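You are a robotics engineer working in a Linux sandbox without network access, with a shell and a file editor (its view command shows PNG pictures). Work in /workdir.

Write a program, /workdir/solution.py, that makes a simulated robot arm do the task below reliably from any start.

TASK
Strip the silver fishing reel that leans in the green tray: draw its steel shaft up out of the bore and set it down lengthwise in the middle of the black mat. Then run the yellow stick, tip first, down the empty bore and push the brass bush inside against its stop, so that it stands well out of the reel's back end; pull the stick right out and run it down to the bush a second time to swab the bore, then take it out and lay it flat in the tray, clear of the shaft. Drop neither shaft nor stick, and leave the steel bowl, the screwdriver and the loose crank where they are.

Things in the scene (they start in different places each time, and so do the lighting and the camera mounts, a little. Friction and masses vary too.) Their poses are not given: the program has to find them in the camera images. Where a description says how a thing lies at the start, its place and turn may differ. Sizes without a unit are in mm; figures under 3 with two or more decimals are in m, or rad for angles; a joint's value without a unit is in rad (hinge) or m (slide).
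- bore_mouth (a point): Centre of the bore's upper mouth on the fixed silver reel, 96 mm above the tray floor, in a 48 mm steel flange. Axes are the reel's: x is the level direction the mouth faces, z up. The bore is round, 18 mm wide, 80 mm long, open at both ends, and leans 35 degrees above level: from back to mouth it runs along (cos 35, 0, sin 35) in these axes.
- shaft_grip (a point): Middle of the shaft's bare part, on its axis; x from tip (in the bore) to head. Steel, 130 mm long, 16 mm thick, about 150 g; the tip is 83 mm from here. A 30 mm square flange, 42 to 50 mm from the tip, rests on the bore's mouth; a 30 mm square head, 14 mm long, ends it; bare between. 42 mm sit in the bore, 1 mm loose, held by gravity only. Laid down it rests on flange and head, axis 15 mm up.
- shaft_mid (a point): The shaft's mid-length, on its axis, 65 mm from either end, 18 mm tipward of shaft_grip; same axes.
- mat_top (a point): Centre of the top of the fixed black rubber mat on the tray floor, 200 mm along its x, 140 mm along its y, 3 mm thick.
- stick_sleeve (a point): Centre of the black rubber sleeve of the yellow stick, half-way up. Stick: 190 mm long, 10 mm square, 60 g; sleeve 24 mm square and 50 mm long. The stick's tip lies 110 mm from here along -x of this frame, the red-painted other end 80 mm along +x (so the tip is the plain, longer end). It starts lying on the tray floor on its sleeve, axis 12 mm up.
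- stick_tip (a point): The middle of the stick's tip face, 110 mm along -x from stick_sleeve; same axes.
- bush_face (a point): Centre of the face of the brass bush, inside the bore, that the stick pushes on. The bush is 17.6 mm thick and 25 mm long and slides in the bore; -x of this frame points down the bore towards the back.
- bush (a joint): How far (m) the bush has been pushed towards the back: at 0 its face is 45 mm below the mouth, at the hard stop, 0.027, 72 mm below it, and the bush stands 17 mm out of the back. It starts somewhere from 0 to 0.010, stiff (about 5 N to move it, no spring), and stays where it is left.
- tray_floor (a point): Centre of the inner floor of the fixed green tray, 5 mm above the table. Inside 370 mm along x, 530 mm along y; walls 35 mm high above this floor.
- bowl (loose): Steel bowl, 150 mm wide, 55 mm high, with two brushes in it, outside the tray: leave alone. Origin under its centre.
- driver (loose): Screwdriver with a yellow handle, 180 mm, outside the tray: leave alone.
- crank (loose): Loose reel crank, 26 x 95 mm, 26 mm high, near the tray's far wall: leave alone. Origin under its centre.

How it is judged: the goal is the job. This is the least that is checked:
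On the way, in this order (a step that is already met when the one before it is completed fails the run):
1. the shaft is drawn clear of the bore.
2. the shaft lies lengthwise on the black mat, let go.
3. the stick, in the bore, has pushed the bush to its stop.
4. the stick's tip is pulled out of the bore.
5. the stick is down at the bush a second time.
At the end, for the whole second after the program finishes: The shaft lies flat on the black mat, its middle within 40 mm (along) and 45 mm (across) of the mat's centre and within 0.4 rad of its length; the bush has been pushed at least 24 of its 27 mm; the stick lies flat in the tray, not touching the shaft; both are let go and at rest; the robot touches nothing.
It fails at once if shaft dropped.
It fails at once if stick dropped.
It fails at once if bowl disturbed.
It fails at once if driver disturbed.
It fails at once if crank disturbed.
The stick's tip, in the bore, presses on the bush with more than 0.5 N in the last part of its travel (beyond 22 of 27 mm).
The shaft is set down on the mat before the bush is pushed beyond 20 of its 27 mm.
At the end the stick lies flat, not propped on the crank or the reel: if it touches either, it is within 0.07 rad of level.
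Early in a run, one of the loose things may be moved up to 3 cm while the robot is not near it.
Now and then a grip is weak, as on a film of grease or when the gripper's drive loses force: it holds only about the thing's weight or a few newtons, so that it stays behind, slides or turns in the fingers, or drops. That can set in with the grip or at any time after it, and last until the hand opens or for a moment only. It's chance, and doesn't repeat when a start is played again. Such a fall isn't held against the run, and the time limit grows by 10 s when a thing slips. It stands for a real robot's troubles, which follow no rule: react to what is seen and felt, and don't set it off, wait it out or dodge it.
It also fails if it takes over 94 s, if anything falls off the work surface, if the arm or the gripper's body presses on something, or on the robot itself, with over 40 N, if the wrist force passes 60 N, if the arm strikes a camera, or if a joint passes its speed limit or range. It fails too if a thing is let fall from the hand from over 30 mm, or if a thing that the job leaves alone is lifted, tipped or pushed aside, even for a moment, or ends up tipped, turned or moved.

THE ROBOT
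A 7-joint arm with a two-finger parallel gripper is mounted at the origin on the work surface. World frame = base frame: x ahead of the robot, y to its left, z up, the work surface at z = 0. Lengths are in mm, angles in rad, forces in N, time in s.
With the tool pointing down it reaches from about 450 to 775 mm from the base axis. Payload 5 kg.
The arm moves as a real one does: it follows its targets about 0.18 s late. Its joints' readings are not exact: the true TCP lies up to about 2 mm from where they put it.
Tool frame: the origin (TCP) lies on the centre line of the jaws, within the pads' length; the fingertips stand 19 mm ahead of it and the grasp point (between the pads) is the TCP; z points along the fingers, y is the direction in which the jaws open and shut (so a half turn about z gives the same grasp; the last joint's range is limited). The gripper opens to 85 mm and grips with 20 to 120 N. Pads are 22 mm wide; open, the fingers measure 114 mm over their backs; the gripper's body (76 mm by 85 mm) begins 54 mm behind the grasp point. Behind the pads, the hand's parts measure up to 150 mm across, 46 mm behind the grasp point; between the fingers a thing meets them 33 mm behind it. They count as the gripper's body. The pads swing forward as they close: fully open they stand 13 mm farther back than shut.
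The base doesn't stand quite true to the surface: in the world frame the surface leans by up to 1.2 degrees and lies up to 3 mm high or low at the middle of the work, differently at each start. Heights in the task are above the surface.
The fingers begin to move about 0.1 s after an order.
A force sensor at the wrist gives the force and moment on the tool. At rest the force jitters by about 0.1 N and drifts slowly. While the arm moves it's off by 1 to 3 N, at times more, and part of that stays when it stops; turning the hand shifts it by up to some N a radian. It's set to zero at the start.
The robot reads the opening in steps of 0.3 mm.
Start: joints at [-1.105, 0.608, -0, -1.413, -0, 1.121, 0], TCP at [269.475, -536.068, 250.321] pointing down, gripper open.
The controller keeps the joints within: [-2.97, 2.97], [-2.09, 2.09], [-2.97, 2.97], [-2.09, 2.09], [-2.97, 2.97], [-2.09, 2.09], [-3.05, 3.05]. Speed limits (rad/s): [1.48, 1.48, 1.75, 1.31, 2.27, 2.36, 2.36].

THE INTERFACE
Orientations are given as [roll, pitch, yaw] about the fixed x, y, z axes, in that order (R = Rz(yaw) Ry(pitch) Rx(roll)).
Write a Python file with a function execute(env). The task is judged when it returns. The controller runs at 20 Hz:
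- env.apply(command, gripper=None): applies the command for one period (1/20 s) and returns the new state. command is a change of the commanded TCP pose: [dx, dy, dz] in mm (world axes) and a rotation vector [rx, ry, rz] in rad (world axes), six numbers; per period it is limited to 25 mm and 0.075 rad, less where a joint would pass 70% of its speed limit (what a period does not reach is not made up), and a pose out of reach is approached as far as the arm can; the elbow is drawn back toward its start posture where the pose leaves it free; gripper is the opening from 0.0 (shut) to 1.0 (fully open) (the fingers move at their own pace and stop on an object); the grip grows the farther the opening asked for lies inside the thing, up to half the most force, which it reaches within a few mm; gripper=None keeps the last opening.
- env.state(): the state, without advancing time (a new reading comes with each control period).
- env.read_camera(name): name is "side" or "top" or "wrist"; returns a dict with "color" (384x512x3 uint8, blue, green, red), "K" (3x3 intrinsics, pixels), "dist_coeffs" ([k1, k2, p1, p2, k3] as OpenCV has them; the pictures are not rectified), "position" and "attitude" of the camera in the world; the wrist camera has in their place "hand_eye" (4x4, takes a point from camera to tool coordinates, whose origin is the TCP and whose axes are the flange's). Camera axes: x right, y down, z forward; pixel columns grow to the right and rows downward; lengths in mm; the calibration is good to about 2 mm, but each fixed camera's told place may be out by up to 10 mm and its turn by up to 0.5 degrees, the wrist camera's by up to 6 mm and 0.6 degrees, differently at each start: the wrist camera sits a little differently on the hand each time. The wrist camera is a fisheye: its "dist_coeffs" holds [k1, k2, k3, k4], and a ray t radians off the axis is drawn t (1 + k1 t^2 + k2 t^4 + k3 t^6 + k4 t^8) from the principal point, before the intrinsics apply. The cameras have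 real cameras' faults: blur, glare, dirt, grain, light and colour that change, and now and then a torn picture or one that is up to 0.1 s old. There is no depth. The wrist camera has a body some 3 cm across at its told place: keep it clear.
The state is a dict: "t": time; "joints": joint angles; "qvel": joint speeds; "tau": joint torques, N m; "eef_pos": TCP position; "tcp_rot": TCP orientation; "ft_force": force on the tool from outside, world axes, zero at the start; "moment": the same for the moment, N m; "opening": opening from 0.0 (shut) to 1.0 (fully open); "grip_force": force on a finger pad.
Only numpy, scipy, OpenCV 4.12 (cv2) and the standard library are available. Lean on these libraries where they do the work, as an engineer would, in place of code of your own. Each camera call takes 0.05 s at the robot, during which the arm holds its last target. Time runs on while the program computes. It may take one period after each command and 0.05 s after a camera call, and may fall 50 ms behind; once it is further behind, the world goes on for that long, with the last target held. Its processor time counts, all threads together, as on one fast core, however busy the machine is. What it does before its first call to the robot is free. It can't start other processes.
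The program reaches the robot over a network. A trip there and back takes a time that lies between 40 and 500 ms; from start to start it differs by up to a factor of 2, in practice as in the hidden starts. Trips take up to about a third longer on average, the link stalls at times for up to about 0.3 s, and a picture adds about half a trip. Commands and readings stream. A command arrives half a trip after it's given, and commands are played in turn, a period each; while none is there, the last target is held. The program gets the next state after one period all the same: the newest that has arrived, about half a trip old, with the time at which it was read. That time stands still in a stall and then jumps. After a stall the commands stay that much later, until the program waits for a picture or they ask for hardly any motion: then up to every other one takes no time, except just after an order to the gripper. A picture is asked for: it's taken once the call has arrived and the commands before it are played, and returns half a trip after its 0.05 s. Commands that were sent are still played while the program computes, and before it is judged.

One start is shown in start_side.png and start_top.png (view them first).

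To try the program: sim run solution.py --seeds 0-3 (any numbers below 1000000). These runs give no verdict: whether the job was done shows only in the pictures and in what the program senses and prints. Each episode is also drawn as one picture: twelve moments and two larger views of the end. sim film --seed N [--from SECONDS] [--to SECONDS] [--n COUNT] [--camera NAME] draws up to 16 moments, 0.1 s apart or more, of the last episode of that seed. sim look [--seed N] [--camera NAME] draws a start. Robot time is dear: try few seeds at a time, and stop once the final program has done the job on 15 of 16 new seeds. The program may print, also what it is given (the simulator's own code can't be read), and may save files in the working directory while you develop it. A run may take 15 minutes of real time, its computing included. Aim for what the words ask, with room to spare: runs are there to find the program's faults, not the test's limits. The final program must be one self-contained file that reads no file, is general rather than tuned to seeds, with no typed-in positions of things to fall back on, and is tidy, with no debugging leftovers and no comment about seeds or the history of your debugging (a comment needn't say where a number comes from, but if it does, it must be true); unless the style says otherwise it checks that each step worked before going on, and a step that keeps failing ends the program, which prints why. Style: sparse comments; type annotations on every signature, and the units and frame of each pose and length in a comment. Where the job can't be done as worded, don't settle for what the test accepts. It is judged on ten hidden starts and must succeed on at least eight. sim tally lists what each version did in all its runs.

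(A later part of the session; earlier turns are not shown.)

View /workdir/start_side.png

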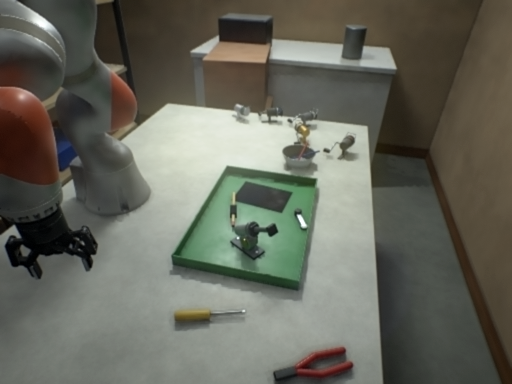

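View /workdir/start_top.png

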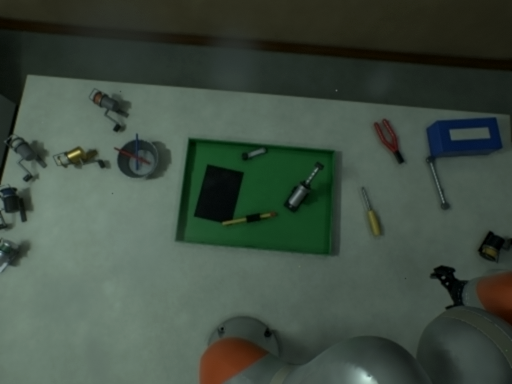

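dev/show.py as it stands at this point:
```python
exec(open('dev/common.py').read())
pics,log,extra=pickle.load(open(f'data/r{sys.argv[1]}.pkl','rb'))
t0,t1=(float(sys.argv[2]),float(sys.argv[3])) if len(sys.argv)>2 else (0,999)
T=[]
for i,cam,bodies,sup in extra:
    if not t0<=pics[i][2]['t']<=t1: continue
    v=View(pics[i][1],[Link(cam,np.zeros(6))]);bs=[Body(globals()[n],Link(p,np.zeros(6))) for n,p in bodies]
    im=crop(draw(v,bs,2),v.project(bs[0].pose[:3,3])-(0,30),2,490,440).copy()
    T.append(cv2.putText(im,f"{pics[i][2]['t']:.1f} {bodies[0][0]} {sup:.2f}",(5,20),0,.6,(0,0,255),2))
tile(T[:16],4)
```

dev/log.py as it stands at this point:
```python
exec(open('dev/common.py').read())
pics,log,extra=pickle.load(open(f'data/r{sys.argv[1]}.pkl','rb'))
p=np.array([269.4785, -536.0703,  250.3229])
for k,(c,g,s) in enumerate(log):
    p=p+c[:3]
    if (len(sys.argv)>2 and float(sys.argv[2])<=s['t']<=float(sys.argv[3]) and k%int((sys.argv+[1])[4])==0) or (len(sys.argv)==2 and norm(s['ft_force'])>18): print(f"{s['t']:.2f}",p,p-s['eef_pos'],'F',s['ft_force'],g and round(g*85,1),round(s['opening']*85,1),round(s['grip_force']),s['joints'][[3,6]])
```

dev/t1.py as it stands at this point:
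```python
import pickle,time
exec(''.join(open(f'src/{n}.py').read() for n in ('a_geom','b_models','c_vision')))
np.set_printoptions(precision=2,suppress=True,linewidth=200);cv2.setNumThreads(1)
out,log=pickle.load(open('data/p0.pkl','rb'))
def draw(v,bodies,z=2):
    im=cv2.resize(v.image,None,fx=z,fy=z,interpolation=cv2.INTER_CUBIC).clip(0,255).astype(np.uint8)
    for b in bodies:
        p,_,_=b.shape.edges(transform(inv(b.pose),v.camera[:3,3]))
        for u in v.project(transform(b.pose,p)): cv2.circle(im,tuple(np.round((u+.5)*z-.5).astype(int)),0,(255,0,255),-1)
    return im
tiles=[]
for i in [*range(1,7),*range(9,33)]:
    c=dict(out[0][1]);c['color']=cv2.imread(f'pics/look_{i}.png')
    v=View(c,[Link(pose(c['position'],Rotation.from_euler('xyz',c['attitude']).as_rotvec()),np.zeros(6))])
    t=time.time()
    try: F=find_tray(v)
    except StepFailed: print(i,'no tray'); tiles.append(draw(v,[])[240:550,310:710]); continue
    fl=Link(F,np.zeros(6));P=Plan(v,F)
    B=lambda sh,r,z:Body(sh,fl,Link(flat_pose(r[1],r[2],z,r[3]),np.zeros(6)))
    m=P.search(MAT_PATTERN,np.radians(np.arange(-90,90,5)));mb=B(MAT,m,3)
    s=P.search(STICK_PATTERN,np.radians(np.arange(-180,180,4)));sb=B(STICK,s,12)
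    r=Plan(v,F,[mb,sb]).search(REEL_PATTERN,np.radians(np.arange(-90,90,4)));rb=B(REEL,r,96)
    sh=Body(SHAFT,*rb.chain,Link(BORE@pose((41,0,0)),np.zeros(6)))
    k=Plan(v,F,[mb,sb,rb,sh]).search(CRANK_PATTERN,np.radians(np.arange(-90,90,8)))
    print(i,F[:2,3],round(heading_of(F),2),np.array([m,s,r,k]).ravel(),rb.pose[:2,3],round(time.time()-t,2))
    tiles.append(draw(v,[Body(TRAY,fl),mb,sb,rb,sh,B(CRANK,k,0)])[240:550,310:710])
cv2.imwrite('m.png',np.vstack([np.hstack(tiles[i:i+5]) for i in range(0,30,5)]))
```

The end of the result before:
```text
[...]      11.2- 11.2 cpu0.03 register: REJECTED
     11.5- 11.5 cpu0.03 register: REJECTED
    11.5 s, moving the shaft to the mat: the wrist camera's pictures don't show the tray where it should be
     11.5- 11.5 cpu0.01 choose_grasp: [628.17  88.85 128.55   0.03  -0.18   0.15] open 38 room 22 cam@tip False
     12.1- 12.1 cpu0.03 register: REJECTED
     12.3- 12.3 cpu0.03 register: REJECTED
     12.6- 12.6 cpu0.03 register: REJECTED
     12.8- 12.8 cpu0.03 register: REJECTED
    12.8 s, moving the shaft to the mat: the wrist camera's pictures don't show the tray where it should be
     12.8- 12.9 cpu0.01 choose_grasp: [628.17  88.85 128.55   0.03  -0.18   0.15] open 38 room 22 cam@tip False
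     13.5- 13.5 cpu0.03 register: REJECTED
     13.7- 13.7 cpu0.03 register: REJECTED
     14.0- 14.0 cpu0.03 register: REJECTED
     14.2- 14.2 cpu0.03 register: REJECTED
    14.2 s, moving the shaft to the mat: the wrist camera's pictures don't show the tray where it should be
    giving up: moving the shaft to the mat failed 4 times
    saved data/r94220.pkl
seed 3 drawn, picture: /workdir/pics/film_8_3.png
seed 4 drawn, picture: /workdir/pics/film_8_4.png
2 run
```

```bash
cd /workdir; cat > dev/t5.py <<'E'
exec(open('dev/common.py').read())
T=[]
for f in sys.argv[1:]:
    pics,log,_=pickle.load(open(f'data/r{f}.pkl','rb'))
    sc=Scene(pics[0][1]);print(f)
    vs=[]
    for k in (1,2,3):
        s=pics[k][2];v=sc.register(pics[k][1],toolof(s),s['opening']*85)
        print(k,v is not None,s['t'],dev(sc.mount),dev(sc.floor),v and dev(v.chain[0]), v and [round(support([v],[b],sc.bodies),2) for b in (sc.tray,sc.mat,v.hand)])
        if v is None: v=View(pics[k][1],[Link(toolof(s),TOOL_SIGMA),sc.mount])
        if k==2: sc.find_reel()
        T.append(draw(v,sc.bodies+[sc.mat]+([v.hand] if v.hand else []),2)[:620,170:830])
tile(T[:12],3)
E
python3 dev/t5.py 698 80780 94220
```

View /workdir/m.png

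```text
698
1 True 3.275 [-3.75 -6.63 -1.4   0.11 -0.13 -1.96] [-5.09  9.11 -0.27  1.65 -0.15  1.42] [ 0.    0.   -0.01 -0.01 -0.    0.  ] [0.97, 1.0, 0.61]
2 True 5.5667 [-6.36 -8.46 -2.82 -0.41  0.94 -2.32] [-6.25  6.66  1.57  0.31  0.69  1.98] [-0.21 -0.09 -0.32 -0.01  0.    0.01] [0.99, 0.8, 0.59]
3 True 8.5667 [-3.2  -7.14 -3.02 -0.42  0.48 -0.78] [-7.01  2.93  1.57  0.52  0.7   0.42] [ 0.03 -1.52 -0.43  0.01 -0.01  0.01] [0.92, 1.0, 0.3]
80780
1 True 3.2333 [-1.76 -4.76 -2.26 -0.1  -0.1  -2.36] [ 5.3  15.94  0.49  1.24 -0.49  1.37] [-0.    0.    0.01 -0.01 -0.    0.  ] [0.99, 1.0, 0.53]
2 True 5.3083 [-4.54 -6.09 -2.35 -0.69  0.93 -2.61] [ 2.54 12.92 -0.53  0.2   0.13  1.76] [-0.3   0.21 -0.14 -0.03  0.   -0.06] [1.0, 0.88, 0.52]
3 True 8.5083 [-1.14 -4.1  -1.68 -0.35  0.31 -1.07] [ 3.3  10.41 -1.34  0.36 -0.48  0.14] [-0.14 -0.83  0.74  0.05 -0.02  0.02] [0.94, 0.99, 0.22]
94220
1 True 3.4083 [-1.55 -4.45 -8.51  0.09 -0.19 -1.58] [13.68  4.89  3.19  0.74  0.81  1.42] [-0.    0.    0.06 -0.    0.    0.  ] [0.99, 0.95, 0.58]
2 True 6.05 [-5.6  -6.06 -8.74 -0.61  1.1  -2.26] [ 9.82  3.01  3.54 -0.54  1.46  2.39] [-0.08  0.32  0.15 -0.04  0.01 -0.03] [0.99, 0.95, 0.57]
3 False 9.3583 [-6.51 -6.18 -8.64 -0.55  1.32 -2.62] [10.25  2.8   2.77 -0.53  1.38  2.81] None None
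```

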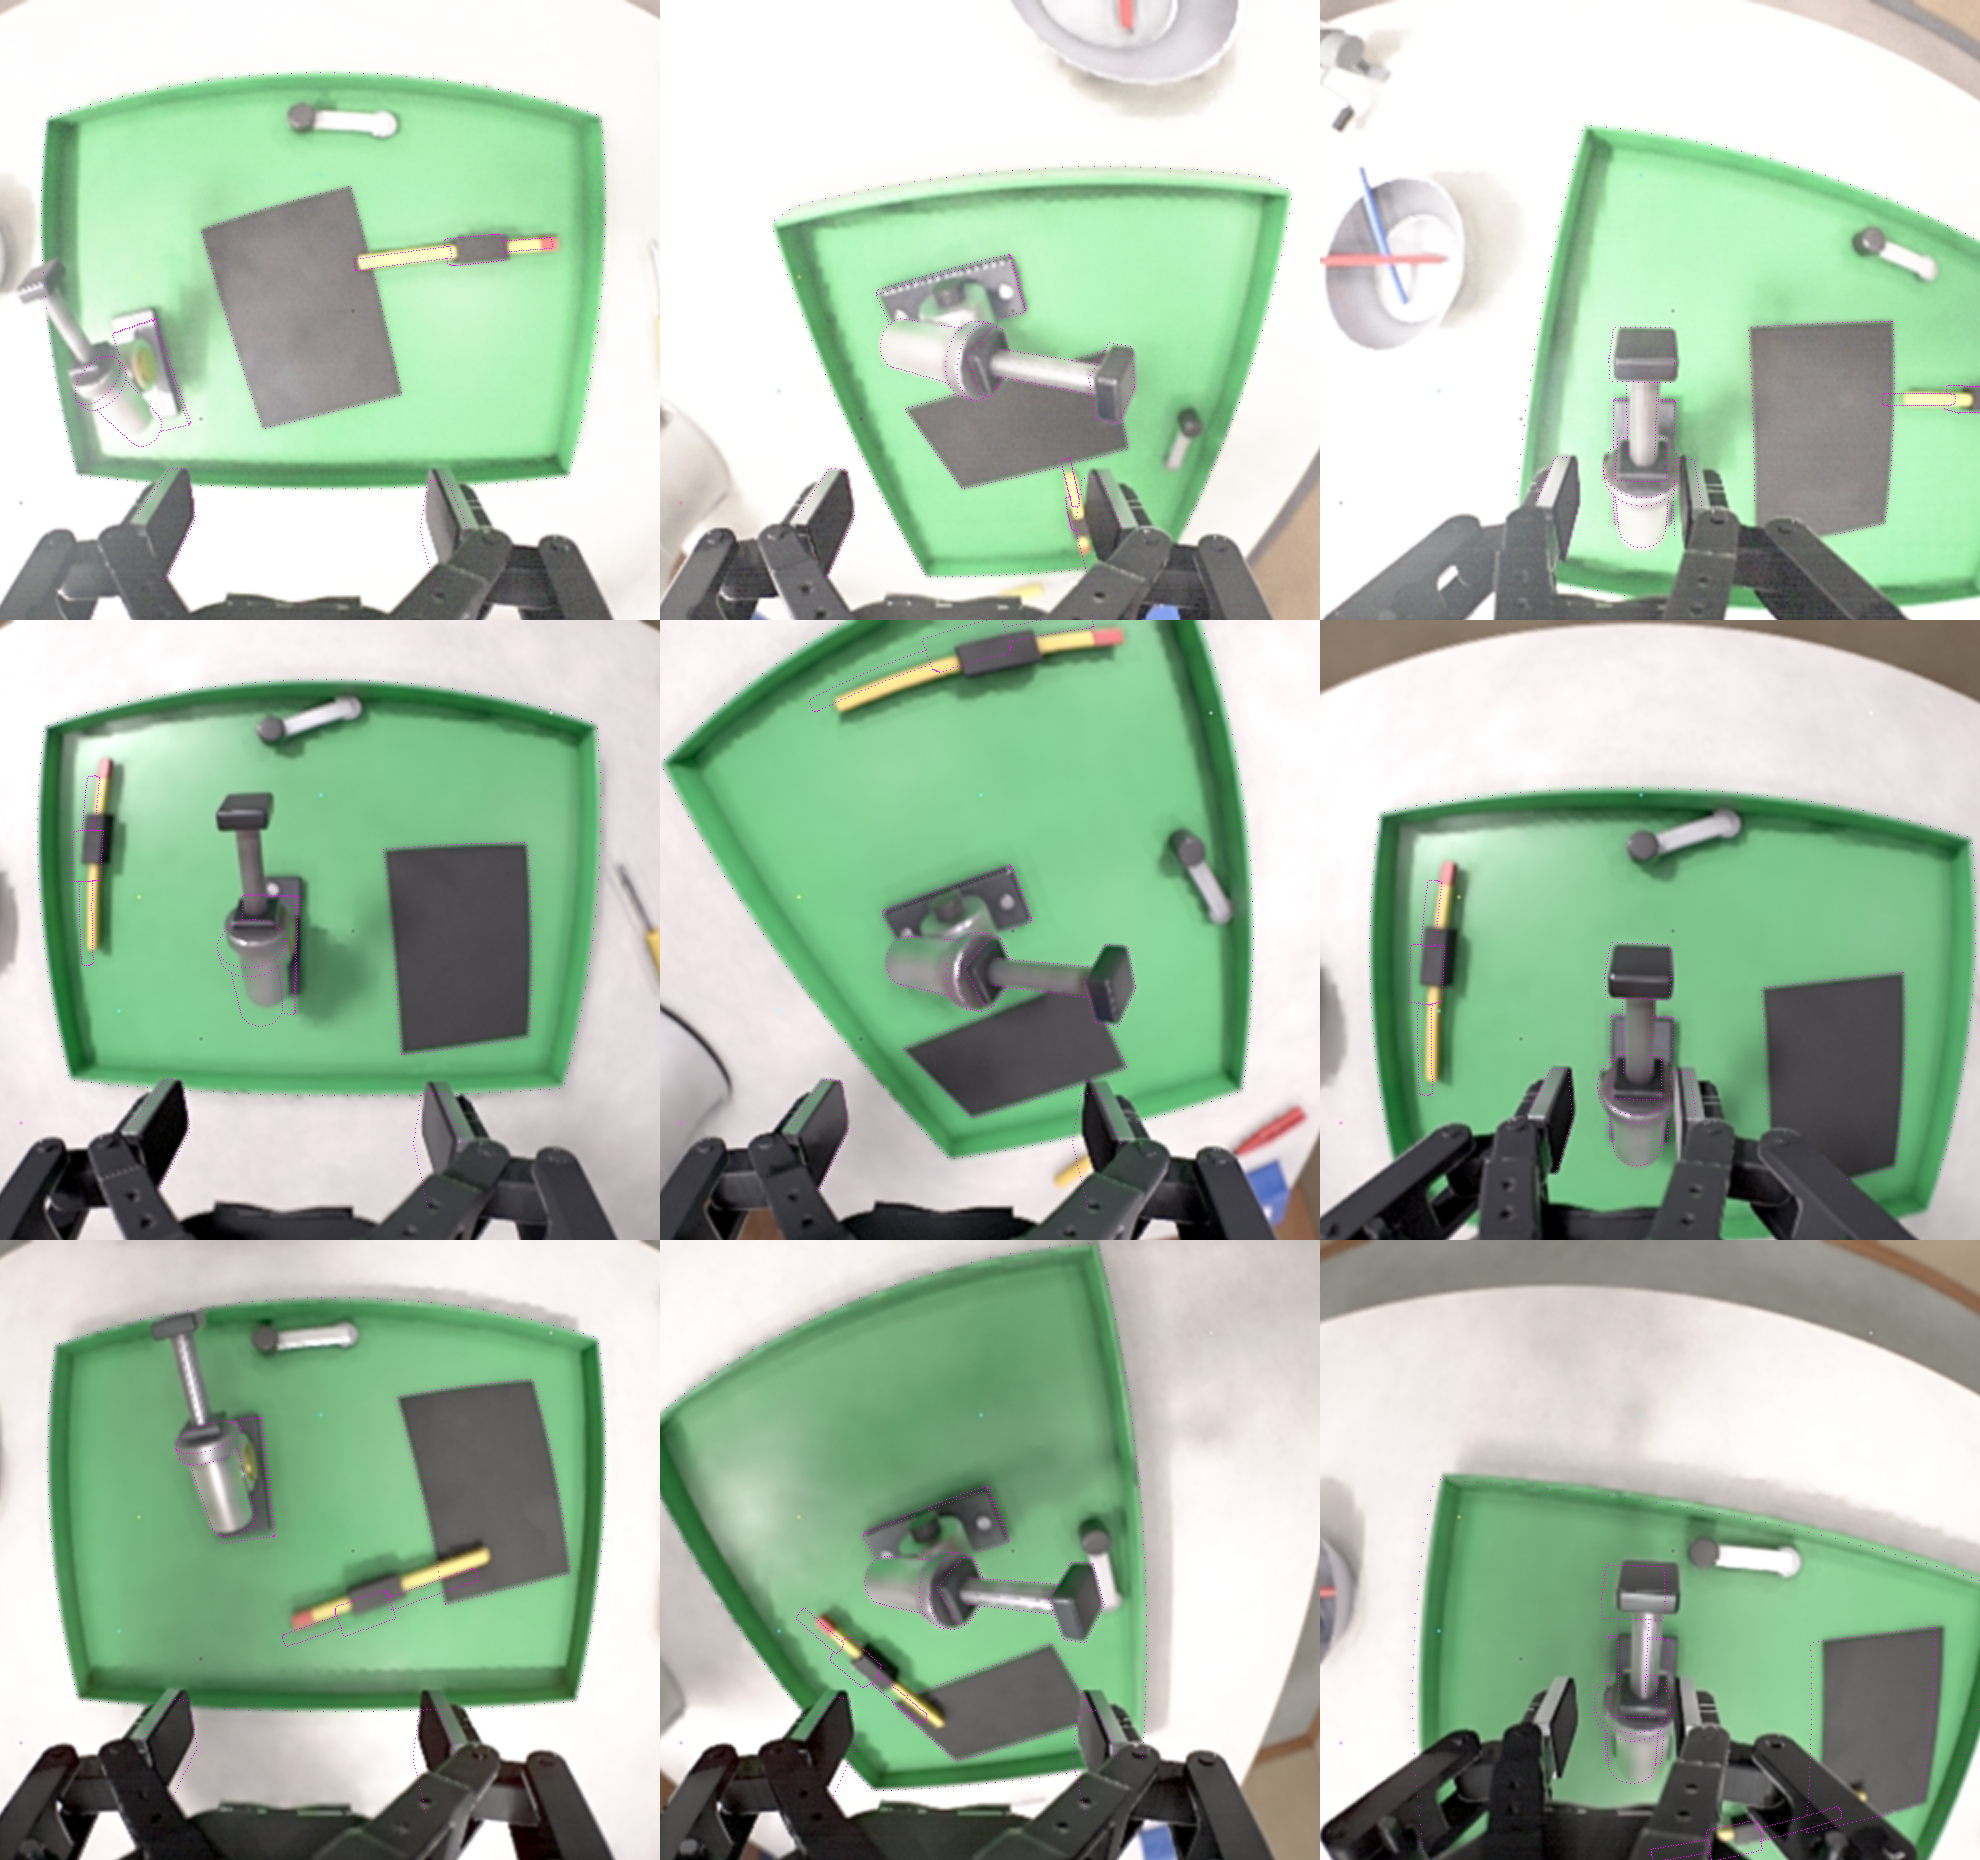

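```bash
cd /workdir; cat > dev/t6.py <<'E'
exec(open('dev/common.py').read())
KEY_VIEWS=60
import collections
T=[];R={}
for f in sys.argv[1:]:
    pics,log,_=pickle.load(open(f'data/r{f}.pkl','rb'))
    if f=='698': pics=pics+[p for p in pickle.load(open('data/p0.pkl','rb'))[0][3:7]]
    sc=Scene(pics[0][1]);last=None
    for k in range(1,len(pics)):
        s=pics[k][2]
        if last is not None and separation(last,toolof(s))<20: continue
        last=toolof(s);v=sc.register(pics[k][1],last,min(s['opening']*85,83.9))
    vs=sc.key_views
    fit(itertools.product(vs,[sc.tray,sc.mat]),sc.map_links(),sc.bodies,(4,2,2))
    print(f,len(vs),dev(sc.mount),dev(sc.floor),np.std([dev(v.chain[0]) for v in vs],axis=0))
    R[f]=(sc.mount.value,sc.floor.value)
    v=vs[0];v.hand=Body(hand_shape(85),v.chain[0])
    T.append(crop(draw(v,[v.hand],5),(240,270),5,1000,450))
pickle.dump(R,open('data/truth.pkl','wb'))
tile(T,2)
E
python3 dev/t6.py 698 98244 88401 80780 94220; cp m.png m1.png; python3 dev/show.py 98244 13 40; cp m.png m2.png;python3 dev/show.py 80780; mkdir -p data/old; cp data/r*.pkl data/old/
```

View /workdir/m1.png

View /workdir/m2.png

View /workdir/m.png

```text
698 22 [-5.5  -2.85  0.19  0.15  0.78 -0.56] [-8.12  1.01  0.92  0.66  0.09  0.47] [0.29 0.45 0.38 0.03 0.02 0.02]
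98244 15 [ 0.38 -2.5   0.14  0.07  0.48 -0.59] [  5.67 -11.79  -0.96  -0.12   1.16   0.11] [0.13 0.08 0.12 0.01 0.02 0.02]
88401 14 [-3.43 -4.03 -2.5  -0.05  0.16 -1.03] [-7.83  1.03 -1.73  0.85  0.04  0.09] [0.24 0.18 0.22 0.02 0.02 0.02]
80780 8 [-3.42 -0.57  2.22  0.07  0.48 -0.61] [ 2.42  9.77 -3.14  0.37 -0.8  -0.18] [0.21 0.24 0.21 0.02 0.02 0.02]
94220 3 [-0.6   1.02 -2.77  0.1   0.12 -0.24] [ 7.3   0.23 -0.16 -0.08  0.83  0.18] [0.1  0.06 0.12 0.01 0.01 0.01]
```

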